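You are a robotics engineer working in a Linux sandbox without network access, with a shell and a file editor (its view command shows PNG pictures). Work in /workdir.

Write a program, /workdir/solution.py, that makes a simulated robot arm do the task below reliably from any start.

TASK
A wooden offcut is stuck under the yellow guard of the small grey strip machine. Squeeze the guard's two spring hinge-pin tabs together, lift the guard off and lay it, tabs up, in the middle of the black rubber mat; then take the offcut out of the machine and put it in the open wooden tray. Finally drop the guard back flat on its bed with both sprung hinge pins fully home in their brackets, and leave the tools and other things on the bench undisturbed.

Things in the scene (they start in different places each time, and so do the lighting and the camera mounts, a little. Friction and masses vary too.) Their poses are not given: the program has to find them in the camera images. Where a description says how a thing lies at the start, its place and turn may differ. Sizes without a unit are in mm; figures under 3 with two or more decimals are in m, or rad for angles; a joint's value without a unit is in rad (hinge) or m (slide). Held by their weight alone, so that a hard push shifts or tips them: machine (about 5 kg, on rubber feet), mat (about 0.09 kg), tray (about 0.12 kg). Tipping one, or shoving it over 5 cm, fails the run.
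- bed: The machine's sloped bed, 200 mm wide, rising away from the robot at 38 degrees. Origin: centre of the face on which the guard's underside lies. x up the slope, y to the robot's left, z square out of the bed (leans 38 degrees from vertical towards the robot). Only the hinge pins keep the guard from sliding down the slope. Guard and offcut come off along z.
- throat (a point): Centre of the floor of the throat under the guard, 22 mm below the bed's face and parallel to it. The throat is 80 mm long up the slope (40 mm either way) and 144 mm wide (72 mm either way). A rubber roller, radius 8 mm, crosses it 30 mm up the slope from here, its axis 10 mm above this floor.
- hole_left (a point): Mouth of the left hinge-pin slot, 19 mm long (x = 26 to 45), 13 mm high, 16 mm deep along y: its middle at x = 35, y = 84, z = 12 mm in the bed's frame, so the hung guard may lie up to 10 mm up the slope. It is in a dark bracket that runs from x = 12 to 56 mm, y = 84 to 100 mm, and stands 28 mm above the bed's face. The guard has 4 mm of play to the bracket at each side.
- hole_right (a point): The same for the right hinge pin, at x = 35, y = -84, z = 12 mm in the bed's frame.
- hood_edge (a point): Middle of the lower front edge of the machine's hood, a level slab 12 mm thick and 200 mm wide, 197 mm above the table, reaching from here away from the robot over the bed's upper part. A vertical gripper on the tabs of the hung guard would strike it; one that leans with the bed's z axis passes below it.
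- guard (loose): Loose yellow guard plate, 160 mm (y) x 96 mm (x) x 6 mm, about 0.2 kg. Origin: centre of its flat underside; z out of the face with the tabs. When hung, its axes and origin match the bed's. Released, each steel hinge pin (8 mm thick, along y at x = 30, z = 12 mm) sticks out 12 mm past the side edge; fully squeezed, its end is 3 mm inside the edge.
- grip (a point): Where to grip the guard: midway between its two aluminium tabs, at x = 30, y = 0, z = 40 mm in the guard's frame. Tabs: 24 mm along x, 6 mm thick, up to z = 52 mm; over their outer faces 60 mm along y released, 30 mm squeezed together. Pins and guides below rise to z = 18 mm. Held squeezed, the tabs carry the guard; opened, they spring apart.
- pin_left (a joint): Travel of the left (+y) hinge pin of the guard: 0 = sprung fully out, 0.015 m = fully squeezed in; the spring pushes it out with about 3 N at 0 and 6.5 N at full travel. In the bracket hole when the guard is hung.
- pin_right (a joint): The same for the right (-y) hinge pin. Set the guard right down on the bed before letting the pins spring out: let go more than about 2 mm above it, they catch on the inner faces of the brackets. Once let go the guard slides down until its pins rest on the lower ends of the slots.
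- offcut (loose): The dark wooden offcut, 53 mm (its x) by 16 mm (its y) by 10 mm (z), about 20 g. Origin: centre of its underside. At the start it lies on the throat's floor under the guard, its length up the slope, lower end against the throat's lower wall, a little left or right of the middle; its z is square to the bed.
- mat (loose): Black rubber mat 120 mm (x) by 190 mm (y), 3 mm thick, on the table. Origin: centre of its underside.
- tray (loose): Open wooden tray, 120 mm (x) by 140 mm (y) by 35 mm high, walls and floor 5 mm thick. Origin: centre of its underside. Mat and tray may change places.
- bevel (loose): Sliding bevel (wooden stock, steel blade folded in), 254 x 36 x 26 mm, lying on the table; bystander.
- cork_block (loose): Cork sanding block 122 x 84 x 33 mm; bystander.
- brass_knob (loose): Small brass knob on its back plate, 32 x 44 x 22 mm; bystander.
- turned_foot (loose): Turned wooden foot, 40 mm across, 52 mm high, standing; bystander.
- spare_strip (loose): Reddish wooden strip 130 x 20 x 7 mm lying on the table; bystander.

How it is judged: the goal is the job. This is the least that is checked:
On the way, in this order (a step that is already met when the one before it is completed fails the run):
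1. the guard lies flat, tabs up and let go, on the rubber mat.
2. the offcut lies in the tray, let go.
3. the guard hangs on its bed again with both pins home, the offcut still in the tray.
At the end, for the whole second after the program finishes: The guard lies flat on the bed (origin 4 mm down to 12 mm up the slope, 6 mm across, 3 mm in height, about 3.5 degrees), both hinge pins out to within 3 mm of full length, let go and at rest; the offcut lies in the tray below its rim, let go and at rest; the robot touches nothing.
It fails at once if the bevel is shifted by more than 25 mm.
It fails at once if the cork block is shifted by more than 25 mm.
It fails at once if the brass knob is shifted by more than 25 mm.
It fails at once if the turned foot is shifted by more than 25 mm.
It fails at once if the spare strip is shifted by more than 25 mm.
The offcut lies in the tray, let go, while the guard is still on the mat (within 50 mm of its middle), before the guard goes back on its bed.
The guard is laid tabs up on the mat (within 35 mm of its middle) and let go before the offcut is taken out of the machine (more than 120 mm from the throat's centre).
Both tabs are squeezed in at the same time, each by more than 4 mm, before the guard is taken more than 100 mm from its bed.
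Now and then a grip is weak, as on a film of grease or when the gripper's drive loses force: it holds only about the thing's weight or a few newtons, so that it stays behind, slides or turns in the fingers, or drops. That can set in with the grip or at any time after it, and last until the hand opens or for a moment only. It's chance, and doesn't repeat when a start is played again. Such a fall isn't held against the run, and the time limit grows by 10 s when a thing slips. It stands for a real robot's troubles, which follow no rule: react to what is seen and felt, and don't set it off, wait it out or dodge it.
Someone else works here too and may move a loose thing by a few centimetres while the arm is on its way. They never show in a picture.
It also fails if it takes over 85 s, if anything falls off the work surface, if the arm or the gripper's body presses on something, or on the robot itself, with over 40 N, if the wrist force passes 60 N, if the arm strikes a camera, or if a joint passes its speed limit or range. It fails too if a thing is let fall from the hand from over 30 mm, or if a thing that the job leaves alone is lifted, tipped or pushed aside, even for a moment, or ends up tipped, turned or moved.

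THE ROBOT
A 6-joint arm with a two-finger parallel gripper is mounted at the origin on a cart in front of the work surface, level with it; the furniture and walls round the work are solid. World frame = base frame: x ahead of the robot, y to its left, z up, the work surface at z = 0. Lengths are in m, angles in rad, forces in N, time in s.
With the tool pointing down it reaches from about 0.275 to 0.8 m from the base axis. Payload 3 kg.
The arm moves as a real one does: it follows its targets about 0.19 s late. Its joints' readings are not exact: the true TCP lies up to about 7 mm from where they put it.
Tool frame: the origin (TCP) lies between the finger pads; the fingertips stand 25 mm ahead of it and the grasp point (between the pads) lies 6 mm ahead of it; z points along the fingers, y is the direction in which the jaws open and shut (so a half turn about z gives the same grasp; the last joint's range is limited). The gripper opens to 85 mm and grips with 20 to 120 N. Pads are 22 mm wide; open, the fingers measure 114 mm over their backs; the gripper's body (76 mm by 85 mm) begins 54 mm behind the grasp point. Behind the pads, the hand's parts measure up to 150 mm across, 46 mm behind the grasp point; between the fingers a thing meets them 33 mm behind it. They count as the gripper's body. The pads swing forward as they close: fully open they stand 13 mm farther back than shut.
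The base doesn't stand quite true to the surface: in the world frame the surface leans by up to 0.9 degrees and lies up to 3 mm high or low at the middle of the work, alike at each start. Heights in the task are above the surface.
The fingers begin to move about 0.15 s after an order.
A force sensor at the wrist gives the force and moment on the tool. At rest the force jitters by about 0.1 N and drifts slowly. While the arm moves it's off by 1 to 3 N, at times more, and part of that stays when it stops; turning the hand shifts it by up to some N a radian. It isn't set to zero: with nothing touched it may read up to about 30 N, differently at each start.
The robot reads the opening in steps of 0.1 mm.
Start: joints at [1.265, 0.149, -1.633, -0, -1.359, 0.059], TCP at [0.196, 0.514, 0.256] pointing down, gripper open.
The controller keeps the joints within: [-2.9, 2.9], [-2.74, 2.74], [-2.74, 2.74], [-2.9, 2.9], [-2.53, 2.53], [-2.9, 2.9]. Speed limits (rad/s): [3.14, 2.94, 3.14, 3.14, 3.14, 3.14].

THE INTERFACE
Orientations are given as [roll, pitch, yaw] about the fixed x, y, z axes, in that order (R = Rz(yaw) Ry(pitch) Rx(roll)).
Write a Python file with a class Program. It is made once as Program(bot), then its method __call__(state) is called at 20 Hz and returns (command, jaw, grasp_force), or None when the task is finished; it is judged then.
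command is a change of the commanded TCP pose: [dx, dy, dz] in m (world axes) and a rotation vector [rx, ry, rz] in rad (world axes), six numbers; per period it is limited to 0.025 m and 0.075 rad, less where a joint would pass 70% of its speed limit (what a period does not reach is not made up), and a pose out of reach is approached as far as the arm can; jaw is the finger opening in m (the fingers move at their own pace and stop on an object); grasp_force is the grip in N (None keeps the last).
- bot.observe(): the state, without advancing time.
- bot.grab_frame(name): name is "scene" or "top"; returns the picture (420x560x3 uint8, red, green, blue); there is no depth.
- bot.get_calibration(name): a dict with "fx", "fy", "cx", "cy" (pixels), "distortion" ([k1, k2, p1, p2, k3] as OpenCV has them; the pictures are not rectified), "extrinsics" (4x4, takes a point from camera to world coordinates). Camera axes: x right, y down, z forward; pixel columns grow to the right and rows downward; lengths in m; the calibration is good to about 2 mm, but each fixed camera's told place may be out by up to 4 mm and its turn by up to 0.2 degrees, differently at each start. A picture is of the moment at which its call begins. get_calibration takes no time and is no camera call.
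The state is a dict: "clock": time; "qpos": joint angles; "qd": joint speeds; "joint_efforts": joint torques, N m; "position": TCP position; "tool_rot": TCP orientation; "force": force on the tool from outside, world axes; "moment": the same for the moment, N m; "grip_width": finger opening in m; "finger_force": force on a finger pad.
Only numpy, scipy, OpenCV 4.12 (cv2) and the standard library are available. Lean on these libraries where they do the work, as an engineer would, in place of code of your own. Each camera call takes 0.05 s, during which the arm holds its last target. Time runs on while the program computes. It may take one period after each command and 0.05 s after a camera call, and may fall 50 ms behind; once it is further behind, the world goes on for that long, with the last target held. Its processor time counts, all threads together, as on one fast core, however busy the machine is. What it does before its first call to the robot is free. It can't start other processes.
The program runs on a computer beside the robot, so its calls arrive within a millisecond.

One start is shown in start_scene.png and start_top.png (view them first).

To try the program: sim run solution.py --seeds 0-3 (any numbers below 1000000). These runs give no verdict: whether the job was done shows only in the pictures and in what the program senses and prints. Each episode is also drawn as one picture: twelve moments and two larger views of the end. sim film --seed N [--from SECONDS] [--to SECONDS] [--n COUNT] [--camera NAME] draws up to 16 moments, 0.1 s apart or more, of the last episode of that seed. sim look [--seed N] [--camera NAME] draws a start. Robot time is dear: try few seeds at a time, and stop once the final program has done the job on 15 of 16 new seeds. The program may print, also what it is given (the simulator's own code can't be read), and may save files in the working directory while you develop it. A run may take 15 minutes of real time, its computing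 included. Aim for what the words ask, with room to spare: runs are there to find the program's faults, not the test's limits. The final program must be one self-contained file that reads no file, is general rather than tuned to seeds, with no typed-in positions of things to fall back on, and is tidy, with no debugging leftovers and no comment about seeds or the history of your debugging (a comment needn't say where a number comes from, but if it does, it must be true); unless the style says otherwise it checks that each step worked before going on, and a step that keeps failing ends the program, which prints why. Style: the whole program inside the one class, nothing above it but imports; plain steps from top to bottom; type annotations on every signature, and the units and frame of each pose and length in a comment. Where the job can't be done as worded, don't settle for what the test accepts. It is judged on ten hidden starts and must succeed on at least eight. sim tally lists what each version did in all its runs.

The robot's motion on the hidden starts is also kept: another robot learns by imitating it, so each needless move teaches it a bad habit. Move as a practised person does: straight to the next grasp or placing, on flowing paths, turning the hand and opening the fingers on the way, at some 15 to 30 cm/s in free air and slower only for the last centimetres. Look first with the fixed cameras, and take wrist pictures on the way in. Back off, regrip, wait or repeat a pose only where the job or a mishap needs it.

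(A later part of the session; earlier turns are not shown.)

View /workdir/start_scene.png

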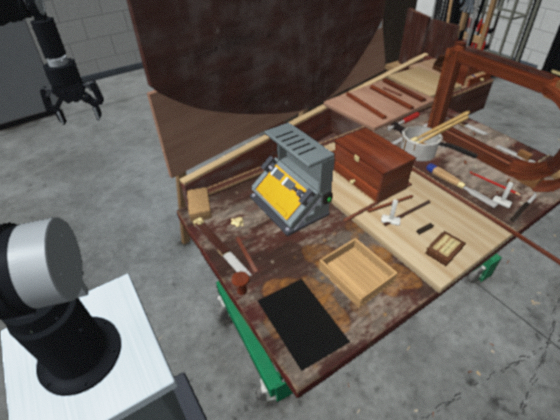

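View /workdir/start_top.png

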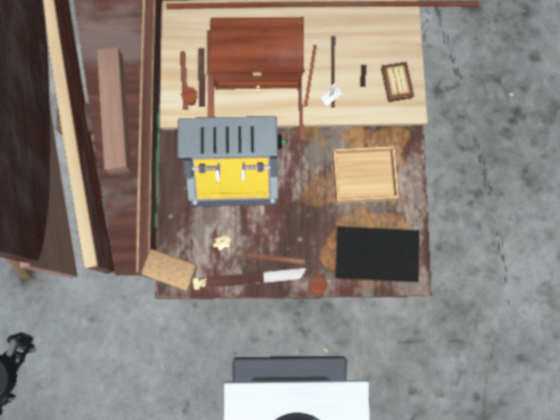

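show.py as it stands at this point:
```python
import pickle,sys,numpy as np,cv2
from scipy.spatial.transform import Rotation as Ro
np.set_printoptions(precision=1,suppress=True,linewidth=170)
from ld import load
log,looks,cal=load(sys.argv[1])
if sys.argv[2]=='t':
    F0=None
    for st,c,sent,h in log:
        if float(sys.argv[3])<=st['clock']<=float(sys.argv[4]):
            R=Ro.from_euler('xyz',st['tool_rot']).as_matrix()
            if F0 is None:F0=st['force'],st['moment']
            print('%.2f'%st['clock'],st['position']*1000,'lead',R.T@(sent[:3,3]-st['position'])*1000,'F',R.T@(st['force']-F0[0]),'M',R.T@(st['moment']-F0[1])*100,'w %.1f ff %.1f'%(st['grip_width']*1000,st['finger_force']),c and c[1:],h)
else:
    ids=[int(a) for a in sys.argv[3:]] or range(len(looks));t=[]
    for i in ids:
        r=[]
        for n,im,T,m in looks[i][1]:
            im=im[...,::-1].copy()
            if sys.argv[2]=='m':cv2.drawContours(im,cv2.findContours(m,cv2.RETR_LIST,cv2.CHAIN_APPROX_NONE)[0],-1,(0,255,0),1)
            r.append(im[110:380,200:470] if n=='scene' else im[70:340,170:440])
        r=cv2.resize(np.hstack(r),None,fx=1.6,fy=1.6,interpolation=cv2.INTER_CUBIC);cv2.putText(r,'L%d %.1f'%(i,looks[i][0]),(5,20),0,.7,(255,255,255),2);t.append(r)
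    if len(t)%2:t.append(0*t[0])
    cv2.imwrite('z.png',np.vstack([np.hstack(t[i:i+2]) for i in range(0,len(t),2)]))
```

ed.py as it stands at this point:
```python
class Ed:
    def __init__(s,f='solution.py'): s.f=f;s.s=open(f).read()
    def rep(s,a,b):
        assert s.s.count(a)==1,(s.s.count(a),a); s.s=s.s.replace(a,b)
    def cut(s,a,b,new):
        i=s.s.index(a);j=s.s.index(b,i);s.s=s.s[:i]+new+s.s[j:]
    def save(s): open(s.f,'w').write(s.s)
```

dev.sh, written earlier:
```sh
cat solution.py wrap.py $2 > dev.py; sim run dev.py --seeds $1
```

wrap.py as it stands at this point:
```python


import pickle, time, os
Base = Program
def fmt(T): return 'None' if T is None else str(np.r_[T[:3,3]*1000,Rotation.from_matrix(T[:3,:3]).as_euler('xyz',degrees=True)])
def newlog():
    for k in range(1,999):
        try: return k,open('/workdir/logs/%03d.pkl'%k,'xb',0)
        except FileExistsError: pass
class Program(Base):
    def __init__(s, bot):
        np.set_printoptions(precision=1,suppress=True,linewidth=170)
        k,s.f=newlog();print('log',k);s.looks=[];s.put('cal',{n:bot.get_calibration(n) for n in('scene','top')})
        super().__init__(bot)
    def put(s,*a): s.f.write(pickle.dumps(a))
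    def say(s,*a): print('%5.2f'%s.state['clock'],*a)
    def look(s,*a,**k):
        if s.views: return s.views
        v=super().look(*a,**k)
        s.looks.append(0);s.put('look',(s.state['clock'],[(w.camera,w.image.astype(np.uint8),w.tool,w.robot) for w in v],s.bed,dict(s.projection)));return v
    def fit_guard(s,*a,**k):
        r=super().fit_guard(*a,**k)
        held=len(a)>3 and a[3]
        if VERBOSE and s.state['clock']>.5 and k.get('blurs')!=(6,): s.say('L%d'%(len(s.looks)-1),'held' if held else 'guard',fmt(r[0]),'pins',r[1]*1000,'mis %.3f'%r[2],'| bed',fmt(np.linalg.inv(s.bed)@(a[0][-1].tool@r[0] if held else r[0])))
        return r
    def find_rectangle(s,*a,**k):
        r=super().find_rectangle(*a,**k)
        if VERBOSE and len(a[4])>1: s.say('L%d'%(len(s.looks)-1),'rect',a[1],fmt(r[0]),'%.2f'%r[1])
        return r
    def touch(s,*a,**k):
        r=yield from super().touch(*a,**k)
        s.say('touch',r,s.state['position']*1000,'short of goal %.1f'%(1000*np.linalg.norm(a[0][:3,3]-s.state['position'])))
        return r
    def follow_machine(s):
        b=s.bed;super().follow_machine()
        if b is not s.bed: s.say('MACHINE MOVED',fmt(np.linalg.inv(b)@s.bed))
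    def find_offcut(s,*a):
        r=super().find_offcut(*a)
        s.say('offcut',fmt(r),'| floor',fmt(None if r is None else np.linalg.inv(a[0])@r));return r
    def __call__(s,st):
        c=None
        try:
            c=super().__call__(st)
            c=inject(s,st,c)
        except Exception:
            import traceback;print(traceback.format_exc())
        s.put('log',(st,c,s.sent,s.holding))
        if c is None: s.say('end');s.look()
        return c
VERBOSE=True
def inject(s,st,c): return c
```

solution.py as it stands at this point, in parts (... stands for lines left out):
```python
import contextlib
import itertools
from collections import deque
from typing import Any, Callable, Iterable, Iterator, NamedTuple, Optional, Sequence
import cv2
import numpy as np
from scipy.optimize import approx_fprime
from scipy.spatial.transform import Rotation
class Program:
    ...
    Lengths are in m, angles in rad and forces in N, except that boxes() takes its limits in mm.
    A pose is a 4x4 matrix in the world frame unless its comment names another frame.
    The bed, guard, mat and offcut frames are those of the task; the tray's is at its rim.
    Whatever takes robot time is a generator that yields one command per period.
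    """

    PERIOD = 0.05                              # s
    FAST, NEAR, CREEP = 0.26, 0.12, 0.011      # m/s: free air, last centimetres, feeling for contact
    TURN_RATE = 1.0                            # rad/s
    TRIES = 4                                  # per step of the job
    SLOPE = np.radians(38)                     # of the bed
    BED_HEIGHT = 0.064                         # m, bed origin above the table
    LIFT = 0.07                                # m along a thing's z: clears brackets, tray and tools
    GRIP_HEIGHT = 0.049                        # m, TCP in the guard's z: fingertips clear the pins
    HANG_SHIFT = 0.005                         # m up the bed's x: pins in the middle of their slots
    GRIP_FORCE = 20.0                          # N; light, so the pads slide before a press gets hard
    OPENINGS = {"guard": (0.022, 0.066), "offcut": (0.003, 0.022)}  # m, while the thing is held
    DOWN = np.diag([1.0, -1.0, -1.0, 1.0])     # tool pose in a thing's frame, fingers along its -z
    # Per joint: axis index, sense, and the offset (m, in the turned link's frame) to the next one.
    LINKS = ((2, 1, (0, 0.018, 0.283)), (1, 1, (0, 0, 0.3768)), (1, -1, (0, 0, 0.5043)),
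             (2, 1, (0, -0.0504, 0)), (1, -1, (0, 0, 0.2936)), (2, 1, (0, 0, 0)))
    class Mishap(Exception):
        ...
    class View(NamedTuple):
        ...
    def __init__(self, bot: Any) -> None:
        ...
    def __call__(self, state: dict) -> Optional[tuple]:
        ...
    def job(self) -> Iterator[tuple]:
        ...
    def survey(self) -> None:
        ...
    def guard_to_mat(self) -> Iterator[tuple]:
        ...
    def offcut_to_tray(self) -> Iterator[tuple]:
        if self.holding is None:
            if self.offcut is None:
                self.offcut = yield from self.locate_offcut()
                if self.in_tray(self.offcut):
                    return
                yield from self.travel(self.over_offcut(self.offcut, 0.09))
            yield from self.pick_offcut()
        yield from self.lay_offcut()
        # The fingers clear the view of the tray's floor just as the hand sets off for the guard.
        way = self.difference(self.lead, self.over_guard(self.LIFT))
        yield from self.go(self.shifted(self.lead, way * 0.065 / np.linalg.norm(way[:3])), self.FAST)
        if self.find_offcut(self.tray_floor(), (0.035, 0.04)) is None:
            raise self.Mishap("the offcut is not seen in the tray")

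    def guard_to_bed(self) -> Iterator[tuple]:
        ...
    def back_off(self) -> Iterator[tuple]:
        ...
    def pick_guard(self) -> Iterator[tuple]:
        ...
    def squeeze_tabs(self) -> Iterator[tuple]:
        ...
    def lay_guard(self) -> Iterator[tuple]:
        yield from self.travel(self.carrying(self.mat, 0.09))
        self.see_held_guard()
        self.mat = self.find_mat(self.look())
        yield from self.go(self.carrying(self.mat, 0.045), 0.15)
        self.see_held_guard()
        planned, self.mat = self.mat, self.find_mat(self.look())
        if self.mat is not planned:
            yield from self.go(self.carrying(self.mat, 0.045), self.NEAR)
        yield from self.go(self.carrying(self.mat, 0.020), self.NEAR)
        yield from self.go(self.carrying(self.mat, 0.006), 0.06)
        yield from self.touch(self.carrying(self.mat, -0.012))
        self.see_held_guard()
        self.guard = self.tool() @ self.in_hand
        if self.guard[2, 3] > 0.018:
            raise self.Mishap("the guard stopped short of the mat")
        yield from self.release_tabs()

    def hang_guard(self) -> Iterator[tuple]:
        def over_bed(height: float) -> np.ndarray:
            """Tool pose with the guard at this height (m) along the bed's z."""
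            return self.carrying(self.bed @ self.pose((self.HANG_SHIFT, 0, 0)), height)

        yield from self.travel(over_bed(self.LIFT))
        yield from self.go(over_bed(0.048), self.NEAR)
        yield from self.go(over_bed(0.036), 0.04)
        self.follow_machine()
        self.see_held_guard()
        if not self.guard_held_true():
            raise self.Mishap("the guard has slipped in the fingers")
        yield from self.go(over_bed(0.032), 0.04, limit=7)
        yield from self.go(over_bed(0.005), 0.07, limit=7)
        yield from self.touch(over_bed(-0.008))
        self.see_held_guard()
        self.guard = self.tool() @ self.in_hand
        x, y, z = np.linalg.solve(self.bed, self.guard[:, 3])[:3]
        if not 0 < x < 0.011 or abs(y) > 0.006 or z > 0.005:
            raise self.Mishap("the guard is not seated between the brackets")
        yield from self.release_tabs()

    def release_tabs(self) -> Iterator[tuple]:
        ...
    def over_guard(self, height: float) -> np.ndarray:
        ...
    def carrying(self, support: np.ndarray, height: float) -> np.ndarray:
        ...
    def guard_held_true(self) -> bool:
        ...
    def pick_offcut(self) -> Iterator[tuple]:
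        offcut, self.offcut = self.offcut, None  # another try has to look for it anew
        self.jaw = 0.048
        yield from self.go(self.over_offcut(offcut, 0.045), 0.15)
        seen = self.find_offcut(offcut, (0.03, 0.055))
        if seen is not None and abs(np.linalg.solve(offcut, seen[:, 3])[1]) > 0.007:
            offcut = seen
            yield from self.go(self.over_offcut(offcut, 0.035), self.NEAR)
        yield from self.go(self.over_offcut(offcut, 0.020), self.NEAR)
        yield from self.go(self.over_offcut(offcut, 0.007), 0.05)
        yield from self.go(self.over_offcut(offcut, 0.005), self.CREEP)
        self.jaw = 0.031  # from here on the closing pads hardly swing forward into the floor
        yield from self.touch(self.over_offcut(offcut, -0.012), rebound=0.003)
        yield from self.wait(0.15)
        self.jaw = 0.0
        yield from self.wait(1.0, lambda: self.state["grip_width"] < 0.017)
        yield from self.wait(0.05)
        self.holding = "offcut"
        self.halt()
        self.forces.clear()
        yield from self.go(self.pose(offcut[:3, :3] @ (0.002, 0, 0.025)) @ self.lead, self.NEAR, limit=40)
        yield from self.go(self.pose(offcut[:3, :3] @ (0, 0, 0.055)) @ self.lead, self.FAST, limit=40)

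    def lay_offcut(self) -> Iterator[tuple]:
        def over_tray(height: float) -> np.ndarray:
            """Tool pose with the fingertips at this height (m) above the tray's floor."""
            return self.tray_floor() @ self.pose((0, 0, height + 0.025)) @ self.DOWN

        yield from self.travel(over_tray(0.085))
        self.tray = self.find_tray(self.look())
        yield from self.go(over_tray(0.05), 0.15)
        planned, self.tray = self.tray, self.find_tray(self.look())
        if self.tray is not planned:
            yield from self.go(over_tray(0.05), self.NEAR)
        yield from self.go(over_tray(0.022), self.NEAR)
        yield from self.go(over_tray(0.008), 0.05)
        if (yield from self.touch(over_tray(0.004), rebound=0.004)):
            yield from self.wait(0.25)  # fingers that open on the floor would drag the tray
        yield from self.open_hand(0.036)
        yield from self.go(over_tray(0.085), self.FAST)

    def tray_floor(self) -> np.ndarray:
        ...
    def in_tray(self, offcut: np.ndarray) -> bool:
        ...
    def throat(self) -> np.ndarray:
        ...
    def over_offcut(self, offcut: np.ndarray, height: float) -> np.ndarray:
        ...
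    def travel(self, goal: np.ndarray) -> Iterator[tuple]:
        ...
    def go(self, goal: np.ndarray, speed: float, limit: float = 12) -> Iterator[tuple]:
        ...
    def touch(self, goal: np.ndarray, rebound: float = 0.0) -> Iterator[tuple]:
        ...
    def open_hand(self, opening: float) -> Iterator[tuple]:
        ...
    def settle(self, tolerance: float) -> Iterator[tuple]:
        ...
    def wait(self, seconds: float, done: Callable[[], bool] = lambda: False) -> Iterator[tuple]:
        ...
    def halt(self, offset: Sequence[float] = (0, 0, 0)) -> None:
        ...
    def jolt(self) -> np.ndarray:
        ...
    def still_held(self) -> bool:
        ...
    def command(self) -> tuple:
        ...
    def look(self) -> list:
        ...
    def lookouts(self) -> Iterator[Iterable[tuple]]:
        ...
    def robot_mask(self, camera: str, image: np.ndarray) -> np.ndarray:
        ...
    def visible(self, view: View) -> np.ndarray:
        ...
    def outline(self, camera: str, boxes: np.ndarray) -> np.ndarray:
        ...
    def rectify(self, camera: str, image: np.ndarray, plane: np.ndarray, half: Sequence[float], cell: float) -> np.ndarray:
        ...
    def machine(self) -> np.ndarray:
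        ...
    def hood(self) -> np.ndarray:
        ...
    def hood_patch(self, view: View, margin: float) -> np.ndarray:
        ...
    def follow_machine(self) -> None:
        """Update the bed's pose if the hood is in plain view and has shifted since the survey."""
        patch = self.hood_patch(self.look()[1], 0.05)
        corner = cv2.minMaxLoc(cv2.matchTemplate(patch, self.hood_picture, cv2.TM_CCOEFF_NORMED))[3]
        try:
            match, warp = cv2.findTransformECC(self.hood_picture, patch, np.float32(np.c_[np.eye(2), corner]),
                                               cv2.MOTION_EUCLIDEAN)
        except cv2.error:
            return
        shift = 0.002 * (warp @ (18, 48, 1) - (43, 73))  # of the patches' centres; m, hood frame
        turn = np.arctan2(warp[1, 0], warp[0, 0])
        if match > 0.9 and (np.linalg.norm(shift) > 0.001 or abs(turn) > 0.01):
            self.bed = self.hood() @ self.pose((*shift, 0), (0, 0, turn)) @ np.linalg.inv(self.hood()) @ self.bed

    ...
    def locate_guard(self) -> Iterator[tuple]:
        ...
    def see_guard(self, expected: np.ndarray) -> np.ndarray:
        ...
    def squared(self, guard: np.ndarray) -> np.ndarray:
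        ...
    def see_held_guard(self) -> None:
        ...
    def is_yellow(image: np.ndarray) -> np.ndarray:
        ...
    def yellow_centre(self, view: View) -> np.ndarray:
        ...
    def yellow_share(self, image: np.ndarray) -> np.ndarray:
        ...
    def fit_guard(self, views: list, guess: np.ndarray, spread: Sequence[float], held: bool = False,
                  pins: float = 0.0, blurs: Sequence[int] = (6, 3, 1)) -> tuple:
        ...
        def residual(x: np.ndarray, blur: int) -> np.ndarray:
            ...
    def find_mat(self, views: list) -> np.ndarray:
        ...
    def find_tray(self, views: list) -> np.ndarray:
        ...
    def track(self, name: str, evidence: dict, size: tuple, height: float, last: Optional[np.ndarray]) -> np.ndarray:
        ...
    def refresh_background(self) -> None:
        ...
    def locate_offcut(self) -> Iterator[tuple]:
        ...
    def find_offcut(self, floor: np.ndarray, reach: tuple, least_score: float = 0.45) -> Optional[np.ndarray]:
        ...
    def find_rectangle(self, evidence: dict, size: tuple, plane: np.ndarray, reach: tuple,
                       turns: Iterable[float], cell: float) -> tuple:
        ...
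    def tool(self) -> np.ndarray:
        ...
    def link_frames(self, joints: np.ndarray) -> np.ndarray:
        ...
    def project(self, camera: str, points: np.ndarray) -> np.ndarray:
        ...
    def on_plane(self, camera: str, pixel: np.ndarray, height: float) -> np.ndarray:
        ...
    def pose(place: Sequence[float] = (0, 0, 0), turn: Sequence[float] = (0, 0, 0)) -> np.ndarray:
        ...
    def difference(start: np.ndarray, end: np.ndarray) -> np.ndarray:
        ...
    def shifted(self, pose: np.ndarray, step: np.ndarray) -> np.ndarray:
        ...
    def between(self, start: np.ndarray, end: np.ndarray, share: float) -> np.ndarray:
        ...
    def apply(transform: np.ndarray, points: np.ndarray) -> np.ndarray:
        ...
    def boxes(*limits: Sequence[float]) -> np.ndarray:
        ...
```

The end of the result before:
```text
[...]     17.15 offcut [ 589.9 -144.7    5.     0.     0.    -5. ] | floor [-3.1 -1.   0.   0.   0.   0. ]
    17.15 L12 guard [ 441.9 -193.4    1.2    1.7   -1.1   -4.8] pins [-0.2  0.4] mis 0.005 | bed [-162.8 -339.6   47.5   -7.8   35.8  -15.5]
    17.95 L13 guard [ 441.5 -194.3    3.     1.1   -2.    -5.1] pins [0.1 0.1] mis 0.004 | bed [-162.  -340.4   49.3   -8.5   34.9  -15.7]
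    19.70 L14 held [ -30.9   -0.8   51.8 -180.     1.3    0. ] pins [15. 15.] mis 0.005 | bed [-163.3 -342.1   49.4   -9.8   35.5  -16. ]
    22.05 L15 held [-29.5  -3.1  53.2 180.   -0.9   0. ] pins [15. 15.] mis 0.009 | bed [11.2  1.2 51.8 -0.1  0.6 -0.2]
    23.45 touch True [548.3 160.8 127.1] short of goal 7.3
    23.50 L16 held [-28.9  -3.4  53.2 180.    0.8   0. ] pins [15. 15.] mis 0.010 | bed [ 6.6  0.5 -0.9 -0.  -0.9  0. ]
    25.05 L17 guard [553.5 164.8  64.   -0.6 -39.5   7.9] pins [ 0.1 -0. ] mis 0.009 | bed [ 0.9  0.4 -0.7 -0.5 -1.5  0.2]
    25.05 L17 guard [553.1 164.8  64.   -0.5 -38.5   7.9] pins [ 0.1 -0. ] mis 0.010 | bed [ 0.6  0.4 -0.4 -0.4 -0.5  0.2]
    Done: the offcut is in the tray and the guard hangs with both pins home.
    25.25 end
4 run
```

```bash
cd /workdir; python3 show.py 9 m 11 12; cp z.png z1.png; python3 show.py 8 m 11 12;cp z.png z2.png; python3 show.py 10 m 11 12; python3 -c "
import cv2,numpy as np;cv2.imwrite('z.png',np.vstack([cv2.imread(f) for f in('z1.png','z2.png','z.png')]))"; python3 show.py 9 t 15.8 17.2 | cut -c1-130;  python3 show.py 9 t 11.8 12.9 | cut -c1-130
```

View /workdir/z.png

```text
15.81 [605.2 -74.8  35.4] lead [-0.2  0.2  1.4] F [0. 0. 0.] M [0. 0. 0.] w 12.2 ff 21.4 (0.0, 20.0) offcut
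15.86 [605.2 -74.8  35.1] lead [-0.2  0.2  1.1] F [-0.2  0.1  0.1] M [-0.5 -0.2 -0.6] w 12.2 ff 21.4 (0.0, 20.0) offcut
15.91 [605.2 -74.8  34.9] lead [-0.2  0.2  0.9] F [-0.1  0.  -0.1] M [-0.1 -0.8  0.2] w 12.2 ff 21.4 (0.036, 20.0) None
15.96 [605.2 -74.8  34.8] lead [-0.2  0.2  0.8] F [-0.1  0.1 -0.2] M [ 0.1 -0.3 -0.7] w 12.2 ff 21.4 (0.036, 20.0) None
16.01 [605.2 -74.8  34.7] lead [-0.2  0.2  0.7] F [-0.1  0.1 -0.2] M [-0.5 -0.2 -0. ] w 12.2 ff 21.4 (0.036, 20.0) None
16.06 [605.2 -74.8  34.7] lead [-0.2  0.2  0.7] F [-0.3  0.2 -0.2] M [-0.1 -1.2  0. ] w 12.2 ff 21.4 (0.036, 20.0) None
16.11 [605.2 -74.8  34.7] lead [-0.2  0.2 -1.6] F [-0.3  0.1 -0.3] M [ 0.1 -0.8  0.1] w 18.2 ff 0.0 (0.036, 20.0) None
16.16 [605.2 -74.8  34.7] lead [-0.2  0.2 -6.1] F [-0.2  0.  -0.4] M [ 0.1 -0.2  0.2] w 25.6 ff 0.0 (0.036, 20.0) None
16.21 [605.2 -74.8  34.7] lead [ -0.1   0.2 -12.8] F [-0.1  0.2 -0.4] M [ 0.1 -0.8  0.4] w 33.1 ff 0.0 (0.036, 20.0) None
16.26 [605.2 -74.8  34.7] lead [ -0.1   0.2 -21.8] F [-0.2  0.2 -0.6] M [-0.9 -0.6  0. ] w 35.9 ff 0.0 (0.036, 20.0) None
16.31 [605.1 -74.8  34.7] lead [ -0.1   0.2 -33.1] F [ 0.3  0.2 -0.4] M [0.1 2.8 0.3] w 36.1 ff 0.0 (0.036, 20.0) None
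16.36 [604.2 -74.8  35.8] lead [  0.7   0.2 -45.5] F [-0.2  0.8  0.7] M [-0.   2.9 -0.4] w 36.1 ff 0.0 (0.036, 20.0) None
16.41 [602.2 -74.6  39.7] lead [  0.6   1.5 -52.9] F [-2.1  0.6  1. ] M [-0.1 -0.7 -0. ] w 36.1 ff 0.0 (0.036, 20.0) None
16.46 [600.3 -74.5  46.6] lead [ -1.4   4.  -55.3] F [-1.5  0.5  1.1] M [-0.4 -4.3 -0.9] w 36.1 ff 0.0 (0.036, 20.0) None
16.51 [599.4 -74.4  56.3] lead [ -6.1   7.5 -52.7] F [-2.4  0.5  0. ] M [ 0.2 -2.3 -0.4] w 36.1 ff 0.0 (0.036, 20.0) None
16.56 [599.4 -74.8  67.4] lead [-13.2  11.8 -46.5] F [ 0.4  0.3 -0.2] M [ 0.9  1.7 -0.4] w 36.1 ff 0.0 (0.036, 20.0) None
16.61 [598.7 -75.8  78.6] lead [-21.4  16.5 -38.3] F [-1.  -0.1 -1.5] M [ 1.9 -0.9 -0.6] w 36.1 ff 0.0 (0.036, 20.0) None
16.66 [597.9 -77.9  89.7] lead [ -3.3   3.9 -14.3] F [-0.2 -0.3 -1.2] M [2.5 3.4 0.4] w 36.1 ff 0.0 (0.036, 20.0) None
16.81 [587.  -87.5 111.7] lead [ 9.1 -6.6  5.6] F [-1.4  0.1  0.3] M [-3.1 -5.9 -0.3] w 36.1 ff 0.0 (0.036, 20.0) None
16.86 [584.4 -89.  113.9] lead [11.7 -8.1  3.6] F [-2.5  0.8 -0.9] M [ -7.9 -15.6  -0.1] w 36.1 ff 0.0 (0.036, 20.0) None
16.91 [584.6 -89.  113.2] lead [11.5 -8.1 -2.3] F [-1.5 -0.3 -0.8] M [-4.  -5.5 -0.7] w 36.1 ff 0.0 (0.036, 20.0) None
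16.96 [586.2 -88.7 111.4] lead [  9.9  -7.8 -10.4] F [-0.7 -0.4 -0.6] M [-2.3 -3.6 -0.3] w 36.1 ff 0.0 (0.036, 20.0) None
17.01 [589.2 -87.7 110.5] lead [  6.9  -6.8 -17.6] F [-0.  -0.1  0.2] M [-1.8  0.7 -0.8] w 36.1 ff 0.0 (0.036, 20.0) None
17.06 [591.6 -86.4 111.4] lead [  4.5  -5.5 -22.9] F [ 0.  -0.7  0. ] M [0.4 2.1 0.1] w 36.1 ff 0.0 (0.036, 20.0) None
17.11 [592.9 -85.2 114.3] lead [  3.1  -4.3 -25.3] F [ 0.6 -0.2 -1.7] M [0.  3.1 0.6] w 36.1 ff 0.0 (0.036, 20.0) None
17.16 [593.3 -84.  117.1] lead [  2.6  -3.1 -26.7] F [ 0.2 -0.8  1.2] M [ 1.2  0.7 -0.3] w 36.1 ff 0.0 (0.036, 20.0) None
11.81 [520.6 191.5  56.1] lead [0.1 0.2 2.9] F [0. 0. 0.] M [0. 0. 0.] w 31.0 ff 0.0 (0.031, 20.0) None
11.86 [521.  191.6  55.7] lead [0.1 0.2 2.9] F [ 0.3  0.1 -0.6] M [-2.3 -3.  -0.3] w 31.0 ff 0.5 (0.031, 20.0) None
11.91 [521.3 191.5  55.3] lead [-0.5  0.  -3. ] F [ -2.4   0.3 -14.4] M [-12.9 -50.5   2.2] w 31.0 ff 7.5 (0.031, 20.0) None
11.96 [521.5 191.6  55.1] lead [-0.7  0.  -3.2] F [ -7.3   0.7 -30.3] M [ -31.8 -129.8    3.7] w 31.0 ff 15.8 (0.031, 20.0) None
12.01 [521.6 191.6  55.1] lead [-0.7  0.  -3.3] F [ -9.    1.5 -34.2] M [ -41.6 -160.5    3.5] w 31.0 ff 17.7 (0.031, 20.0) None
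12.06 [521.6 191.6  55.1] lead [-0.7  0.  -3.3] F [ -8.9   1.4 -34.3] M [ -40.5 -158.8    3.2] w 31.0 ff 17.7 (0.031, 20.0) None
12.11 [521.6 191.6  55.1] lead [-0.7  0.  -3.3] F [ -9.    1.3 -33.6] M [ -39.  -161.3    3.3] w 31.0 ff 17.4 (0.0, 20.0) None
12.16 [521.6 191.6  55.2] lead [-0.8  0.  -3.2] F [-12.4   1.1 -23.5] M [ -30.8 -233.6    4.3] w 31.0 ff 12.8 (0.0, 20.0) None
12.21 [521.6 191.6  55.4] lead [-0.9  0.  -3. ] F [-13.9  -0.2 -16.9] M [  -6.5 -268.1    3.3] w 31.0 ff 9.5 (0.0, 20.0) None
12.26 [521.6 191.5  55.5] lead [-0.9 -0.  -2.9] F [-13.3  -1.8 -14. ] M [  26.8 -261.3    1.8] w 31.0 ff 8.1 (0.0, 20.0) None
12.31 [521.7 191.5  55.8] lead [-1.2 -0.1 -2.7] F [ -6.4  -2.9 -29.4] M [  49.5 -123.    -2.8] w 25.3 ff 15.2 (0.0, 20.0) None
12.36 [521.9 191.5  56.4] lead [-1.6 -0.1 -2.3] F [ -6.8   7.7 -31.1] M [-148.7 -120.6   10.1] w 18.0 ff 15.6 (0.0, 20.0) None
12.41 [522.  191.6  56.8] lead [-1.9  0.  -2. ] F [ -4.9   3.  -23.5] M [-61.7 -97.3   2.7] w 12.2 ff 36.7 (0.0, 20.0) None
12.46 [522.1 191.6  56.8] lead [-0.1  0.  -1. ] F [ -6.6   2.3 -21.9] M [ -39.8 -123.1    1.6] w 12.2 ff 36.1 (0.0, 20.0) offcut
12.51 [522.1 191.6  56.8] lead [-0.3  0.  -3.1] F [ -6.7   2.2 -22. ] M [ -42.9 -120.9    2.2] w 12.2 ff 36.0 (0.0, 20.0) offcut
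12.56 [522.  191.6  56.8] lead [-0.6 -0.  -6.2] F [ -6.5   2.3 -21.9] M [ -42.8 -120.9    1.6] w 12.2 ff 36.0 (0.0, 20.0) offcut
12.61 [522.1 191.6  56.8] lead [ -1.    0.  -10.4] F [ -6.6   2.2 -21.8] M [ -41.9 -121.     1.9] w 12.2 ff 36.0 (0.0, 20.0) offcu
12.66 [522.1 191.6  56.9] lead [ -1.8   0.  -16.7] F [ -8.1   1.5 -16. ] M [ -29.1 -155.5    1. ] w 12.2 ff 32.8 (0.0, 20.0) offcu
12.71 [522.4 191.5  58.2] lead [ -3.9  -0.1 -24.5] F [ 2.  -0.3  0.3] M [-2.8  7.1  0.2] w 12.2 ff 21.4 (0.0, 20.0) offcut
12.76 [522.9 191.4  60.9] lead [ -7.   -0.2 -32.2] F [ 1.1 -0.2  1. ] M [ 5.3  1.8 -0.3] w 12.2 ff 21.4 (0.0, 20.0) offcut
12.81 [521.7 190.5  64.7] lead [ -9.5  -1.  -39.3] F [ 1.5 -0.1  0.3] M [ 1.   3.6 -0.7] w 12.2 ff 21.4 (0.0, 20.0) offcut
12.86 [518.2 189.5  69.5] lead [-10.5   0.4 -43.7] F [-0.1  0.1  1. ] M [-1.5 -1.9 -0.5] w 12.2 ff 21.4 (0.0, 20.0) offcut
```

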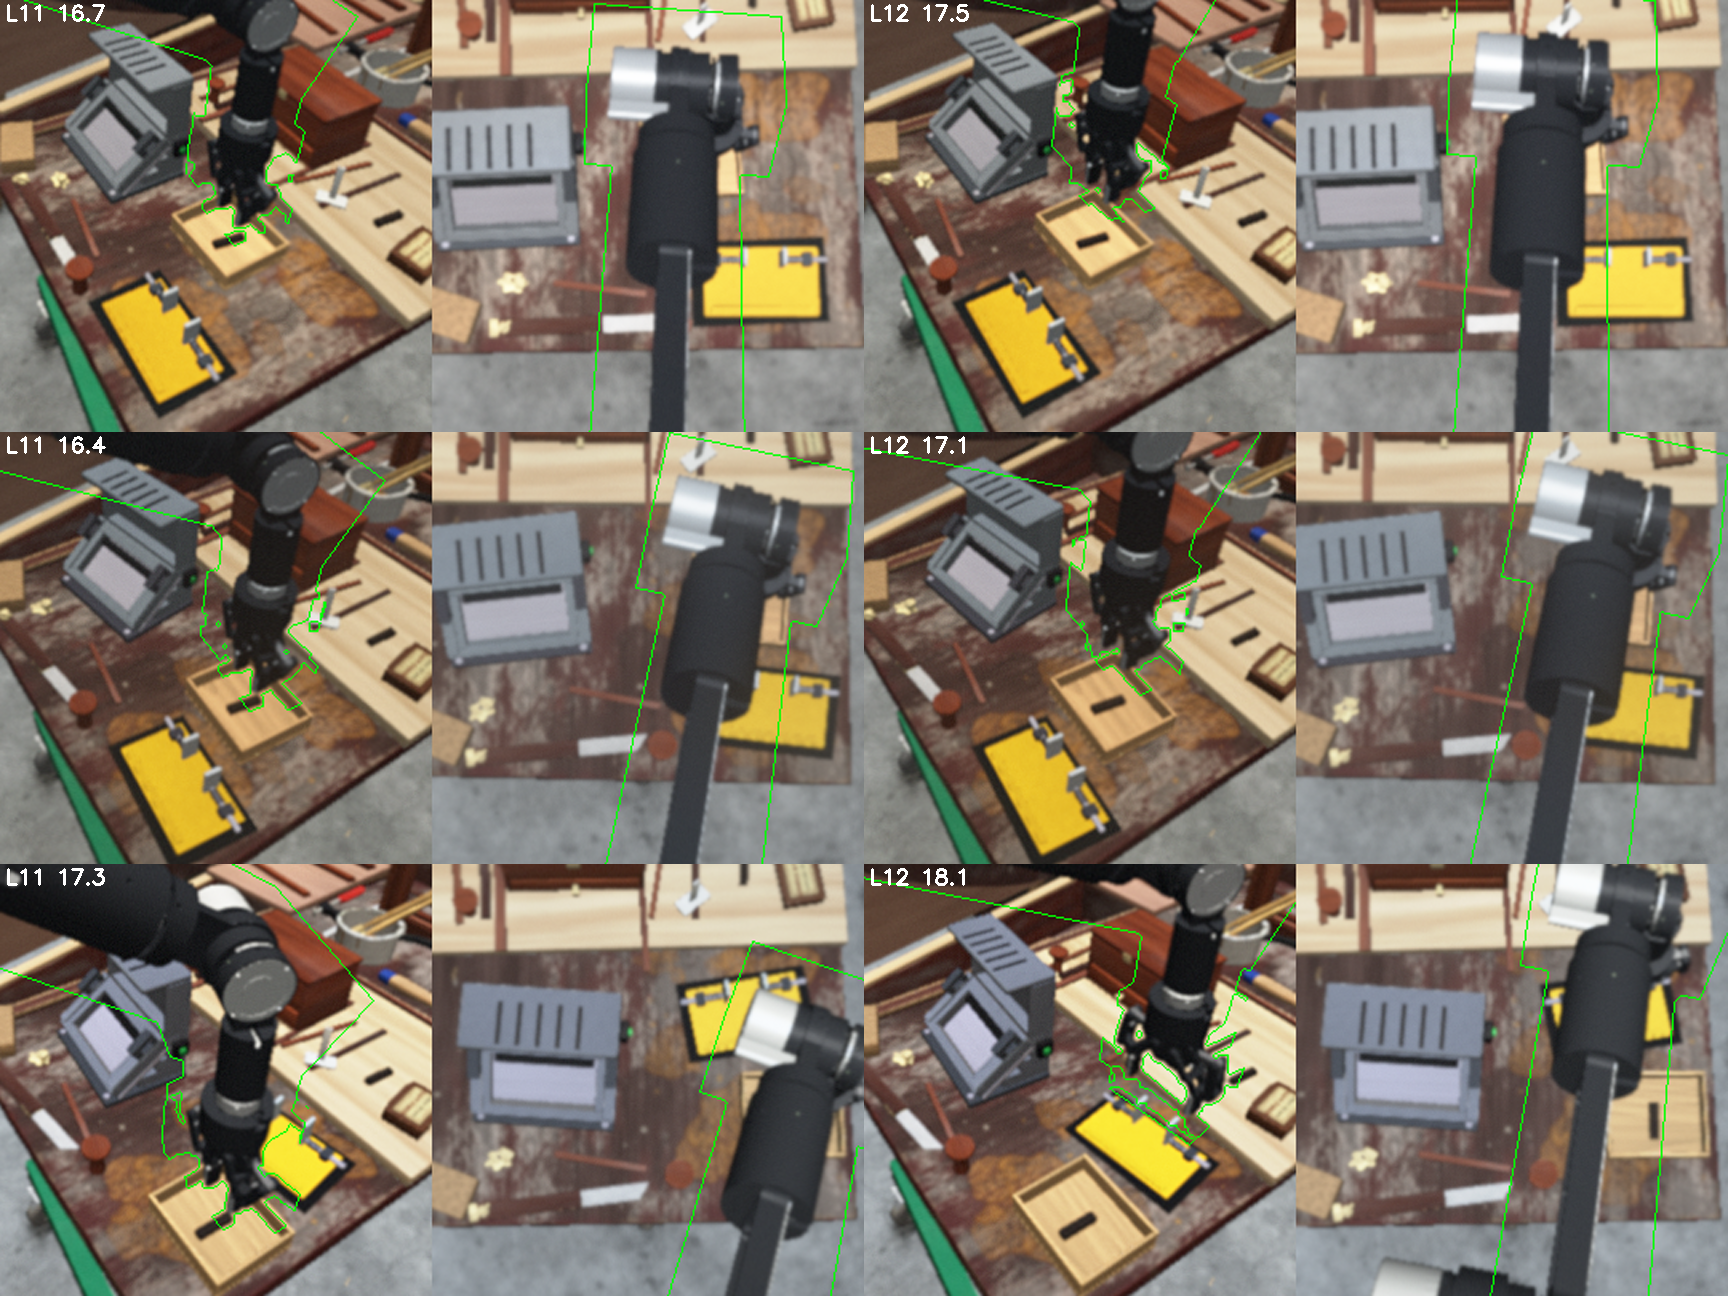

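```bash
cd /workdir; python3 - <<'E'
from ed import Ed
e=Ed()
e.rep("0.26, 0.12, 0.011 ","0.26, 0.12, 0.009 ")
e.rep("GRIP_HEIGHT = 0.049","GRIP_HEIGHT = 0.047")
e.rep("yield from self.go(over_tray(0.085), self.FAST)","yield from self.go(over_tray(0.105), self.FAST)")
e.rep("(0.035, 0.04)) is None","(0.035, 0.04), 0.3) is None")
e.rep("""        yield from self.go(self.over_offcut(offcut, 0.007), 0.05)
        yield from self.go(self.over_offcut(offcut, 0.005), self.CREEP)
""","""        gap = 0.005 if offcut[2, 3] > 0.02 else 0.013  # m; what a fallen offcut lies on is not known
        yield from self.go(self.over_offcut(offcut, gap), 0.05)
        yield from self.go(self.over_offcut(offcut, gap - 0.002), self.CREEP)
""")
e.rep("self.carrying(self.mat, 0.006), 0.06","self.carrying(self.mat, 0.005), 0.06")
e.rep("over_bed(0.005), 0.07","over_bed(0.0035), 0.07")
e.rep("over_tray(0.008), 0.05","over_tray(0.007), 0.05")
e.rep("(np.linalg.norm(shift) > 0.001 or","(np.linalg.norm(shift) > 0.002 or")
e.save()
e=Ed('wrap.py');e.rep("print('log',k);","print('log',k);s.k=k;");e.save()
E
cat > inj.py <<'E'
VERBOSE=False
# (thing, nth hold, delay, opening, duration)
PLANS=PLANLIST
def inject(s,st,c):
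    if c is None: return c
    if not hasattr(s,'plan'):
        s.plan=list(PLANS[s.k%len(PLANS)]);s.was=None;s.n={};s.t0=0;s.ov=None;print('plan',s.plan)
    if s.holding!=s.was:
        s.was=s.holding;s.t0=st['clock'];s.n[s.holding]=s.n.get(s.holding,0)+1
    for p in s.plan:
        if s.holding==p[0] and s.n[p[0]]==p[1] and st['clock']-s.t0>=p[2]:
            s.plan.remove(p);s.ov=(p[3],st['clock']+p[4]);s.say('INJECT',p,st['position']*1000);break
    if s.ov and (st['clock']>s.ov[1] or c[1]>0.03): s.ov=None
    return (c[0],s.ov[0],c[2]) if s.ov else c
_bo=Base.back_off
def bo(s):
    s.say('back_off',s.state['position']*1000,s.state['grip_width']);yield from _bo(s)
Base.back_off=bo
_lg=Base.locate_guard
def lg(s):
    r=yield from _lg(s);s.say('located guard',fmt(r));return r
Base.locate_guard=lg
E
sed "s/PLANLIST/[[('guard',1,0.1,.064,.5),('offcut',1,.35,.025,.3)],[('guard',1,1.0,.064,.5),('offcut',1,.9,.025,.3)],[('offcut',1,1.2,.025,.3),('guard',2,.9,.057,9)],[('offcut',1,.1,.025,.3),('guard',2,2.2,.064,.5)]]/" inj.py > inj1.py; sh dev.sh 7-10 inj1.py | cut -c1-170
```

```text
seed 7: ran (31.77 s, 0.07 s of it while the program computed)
  peaks (forces smoothed over 0.04 s; joint_speed as a share of its limit): {'wrist_N': 35.11, 'joint_speed': 0.35}
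  printed:
    log 14
    plan [('offcut', 1, 1.2, 0.025, 0.3), ('guard', 2, 0.9, 0.057, 9)]
     7.72 touch True [ 651.3 -216.2   50.2] short of goal 9.5
     8.92 offcut [590.7  85.5  37.9   0.  -38.   11.4] | floor [-0.8  7.1  0.  -0.   0.   0. ]
    10.62 offcut [591.   85.7  38.2   0.  -38.   11.4] | floor [ 0.5  0.1  0.  -0.   0.   0. ]
    12.27 touch True [582.4  84.7  59.7] short of goal 9.7
    14.02 INJECT ('offcut', 1, 1.2, 0.025, 0.3) [488.1 -53.8 122.7]
    offcut_to_tray, try 1: the offcut is not in the fingers.
    14.32 back_off [ 460.9 -125.9  119.5] 0.025032
    14.87 offcut None | floor None
    14.87 offcut None | floor None
    14.87 offcut None | floor None
    15.87 offcut None | floor None
    15.87 offcut None | floor None
    15.87 offcut [ 461.6 -108.4    2.     0.     0.   -10.4] | floor [ -38.4 -108.4    0.     0.     0.   -10.4]
    17.02 offcut [ 454.2 -104.     2.     0.     0.   -10.4] | floor [-8.1  3.   0.   0.   0.  -0. ]
    19.47 touch True [ 463.8 -108.1   24.6] short of goal 9.6
    23.62 touch False [ 425.1 -210.9   34.8] short of goal 0.9
    24.52 offcut None | floor None
    offcut_to_tray, try 2: the offcut is not seen in the tray.
    24.52 back_off [ 432.3 -213.4  117.3] 0.036058
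    25.12 offcut None | floor None
    25.12 offcut None | floor None
    25.12 offcut None | floor None
    26.47 offcut None | floor None
    26.47 offcut None | floor None
    26.47 offcut None | floor None
    27.82 offcut None | floor None
    27.82 offcut None | floor None
    27.82 offcut None | floor None
    offcut_to_tray, try 3: the offcut is not in sight.
    27.82 back_off [ 599.4 -183.5  192.9] 0.036058
    27.82 offcut None | floor None
    27.82 offcut None | floor None
    27.82 offcut None | floor None
    29.07 offcut None | floor None
    29.07 offcut None | floor None
    29.07 offcut None | floor None
    30.42 offcut None | floor None
    30.42 offcut None | floor None
    30.42 offcut None | floor None
    offcut_to_tray, try 4: the offcut is not in sight.
    30.42 back_off [ 599.  -183.9  192.2] 0.036058
    Stopping: offcut_to_tray failed 4 times.
    30.42 end
seed 8: ran (34.34 s, 0.64 s of it while the program computed)
  peaks (forces smoothed over 0.04 s; joint_speed as a share of its limit): {'wrist_N': 32.81, 'joint_speed': 0.49}; upsets: ['mat was moved 16 mm at 5.1 s']
  printed:
    log 11
    plan [('offcut', 1, 0.1, 0.025, 0.3), ('guard', 2, 2.2, 0.064, 0.5)]
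     7.08 touch True [ 522.8 -153.3   49.7] short of goal 12.6
     8.28 offcut [567.4  76.7  36.6  -0.  -38.   -2.8] | floor [-2.8 -8.6  0.   0.   0.   0. ]
     9.68 offcut None | floor None
    11.22 touch True [558.6  79.2  59.3] short of goal 10.7
    11.88 INJECT ('offcut', 1, 0.1, 0.025, 0.3) [559.2  79.2  60.9]
    offcut_to_tray, try 1: the offcut is not in the fingers.
    12.12 back_off [554.7  76.9  73.8] 0.024436
    13.18 offcut None | floor None
    13.18 offcut [569.7  73.8  38.5  -0.  -38.   -2.8] | floor [  0.3 -11.3   0.    0.    0.    0. ]
    13.62 offcut [570.   74.   38.7  -0.  -38.   -2.8] | floor [0.4 0.2 0.  0.  0.  0. ]
    15.18 touch True [560.9  76.4  61.2] short of goal 10.7
    19.07 touch False [ 611.2 -176.8   34.9] short of goal 0.9
    19.98 offcut [ 601.8 -180.9    5.     0.     0.     0. ] | floor [-9.2 -3.9  0.   0.   0.   0. ]
    19.98 located guard [ 490.  -153.     4.1    0.    -0.    -5.6]
    23.93 INJECT ('guard', 2, 2.2, 0.064, 0.5) [539.5  91.3 159.2]
    guard_to_bed, try 1: the guard is not in the fingers.
    24.93 back_off [562.   87.5 126.3] 0.020711
    25.48 located guard [442.   91.7  -2.    0.   -0.   -3.8]
    31.14 touch True [563.4  87.5 125.5] short of goal 7.9
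    Done: the offcut is in the tray and the guard hangs with both pins home.
    32.94 end
seed 9: ran (23.78 s, 0.63 s of it while the program computed)
  peaks (forces smoothed over 0.04 s; joint_speed as a share of its limit): {'wrist_N': 24.98, 'joint_speed': 0.26}
  printed:
    log 12
    plan [('guard', 1, 0.1, 0.064, 0.5), ('offcut', 1, 0.35, 0.025, 0.3)]
     4.13 INJECT ('guard', 1, 0.1, 0.064, 0.5) [540.2  24.  124.8]
    guard_to_mat, try 1: the guard is not in the fingers.
     5.13 back_off [485.9 -78.1 164.3] 0.020711
     5.18 located guard [437.8   0.8  -2.9   0.   -0.    7. ]
    10.44 touch True [ 472.1 -207.    51.6] short of goal 13.0
    11.64 offcut [545.9   8.9  34.9   0.  -38.    6.3] | floor [ -5.5 -15.3   0.    0.    0.   -0. ]
    12.84 offcut [557.6  10.   44.1   0.  -38.    6.3] | floor [14.9 -0.2  0.   0.   0.  -0. ]
    14.19 touch True [536.1   6.7  59. ] short of goal 12.5
    15.09 INJECT ('offcut', 1, 0.35, 0.025, 0.3) [528.7   6.9  75.2]
    offcut_to_tray, try 1: the offcut is not in the fingers.
    15.34 back_off [503.9   1.2 111. ] 0.024436
    15.99 offcut None | floor None
    15.99 offcut None | floor None
    15.99 offcut None | floor None
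    17.04 offcut None | floor None
    17.04 offcut None | floor None
    17.04 offcut None | floor None
    18.14 offcut None | floor None
    18.14 offcut None | floor None
    18.14 offcut None | floor None
    offcut_to_tray, try 2: the offcut is not in sight.
    18.14 back_off [461.8 -18.7 211.9] 0.039931999999999995
    18.14 offcut None | floor None
    18.14 offcut None | floor None
    18.14 offcut None | floor None
    19.18 offcut None | floor None
    19.18 offcut None | floor None
    19.18 offcut None | floor None
    20.28 offcut None | floor None
    20.28 offcut None | floor None
    20.28 offcut None | floor None
    offcut_to_tray, try 3: the offcut is not in sight.
    20.28 back_off [462.3 -18.8 212.5] 0.039931999999999995
    20.28 offcut None | floor None
    20.28 offcut None | floor None
    20.28 offcut None | floor None
    21.33 offcut None | floor None
    21.33 offcut None | floor None
    21.33 offcut None | floor None
    22.43 offcut None | floor None
    22.43 offcut None | floor None
    22.43 offcut None | floor None
    offcut_to_tray, try 4: the offcut is not in sight.
    22.43 back_off [462.4 -18.8 212.5] 0.039931999999999995
    Stopping: offcut_to_tray failed 4 times.
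    22.43 end
seed 10: ran (35.2 s, 0.8 s of it while the program computed)
  peaks (forces smoothed over 0.04 s; joint_speed as a share of its limit): {'wrist_N': 37.48, 'joint_speed': 0.57}
  printed:
    log 13
    plan [('guard', 1, 1.0, 0.064, 0.5), ('offcut', 1, 0.9, 0.025, 0.3)]
     4.83 INJECT ('guard', 1, 1.0, 0.064, 0.5) [519.2  36.8 166.3]
    guard_to_mat, try 1: the guard is not seen in the hand.
     5.67 back_off [ 481.1 -144.8  149.9] 0.06407
    guard_to_mat, try 2: the guard is not seen in the hand.
     5.92 back_off [ 484.9 -155.7  154.7] 0.02831
    guard_to_mat, try 3: the guard is not in the fingers.
     6.03 back_off [ 483.1 -153.5  161.7] 0.015347
     6.08 located guard [481.5 -90.9  -0.5   0.   -0.   13.3]
    11.20 touch True [ 476.2 -168.5   53.5] short of goal 16.2
    12.40 offcut [578.   79.2  33.4  -0.  -38.   -8.1] | floor [-8.1 -2.4 -0.   0.   0.  -0. ]
    13.80 offcut [595.8  73.8  47.7   6.9 -37.5 -19.4] | floor [23.3 -2.9  0.   0.   0.  -8.9]
    15.30 touch True [568.8  78.9  56.3] short of goal 11.1
    16.75 INJECT ('offcut', 1, 0.9, 0.025, 0.3) [508.7  24.6 118.3]
    offcut_to_tray, try 1: the offcut is not in the fingers.
    17.00 back_off [496.4 -37.6 122.2] 0.024585
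    17.55 offcut None | floor None
    17.55 offcut None | floor None
    17.55 offcut None | floor None
    18.30 offcut None | floor None
    18.30 offcut None | floor None
    18.30 offcut [507.9 -52.8   2.    0.    0.   17.5] | floor [  7.9 -52.8   0.    0.    0.   17.5]
    19.45 offcut [507.3 -55.1   2.    0.    0.   17.5] | floor [-1.3 -2.   0.   0.   0.  -0. ]
    22.55 touch True [510.5 -53.7  18.8] short of goal 3.8
    25.90 touch False [ 602.1 -147.2   34.9] short of goal 0.9
    26.80 offcut [ 598.7 -145.6    5.     0.     0.     5. ] | floor [-3.2  1.7  0.   0.   0.   0. ]
    26.80 located guard [ 444.7 -169.6    3.     0.    -0.     5.1]
    32.00 touch True [576.9  78.4 125.5] short of goal 7.8
    Done: the offcut is in the tray and the guard hangs with both pins home.
    33.80 end
seed 7 drawn, picture: /workdir/pics/film_28_7.png
seed 8 drawn, picture: /workdir/pics/film_28_8.png
seed 9 drawn, picture: /workdir/pics/film_28_9.png
seed 10 drawn, picture: /workdir/pics/film_28_10.png
4 run
```

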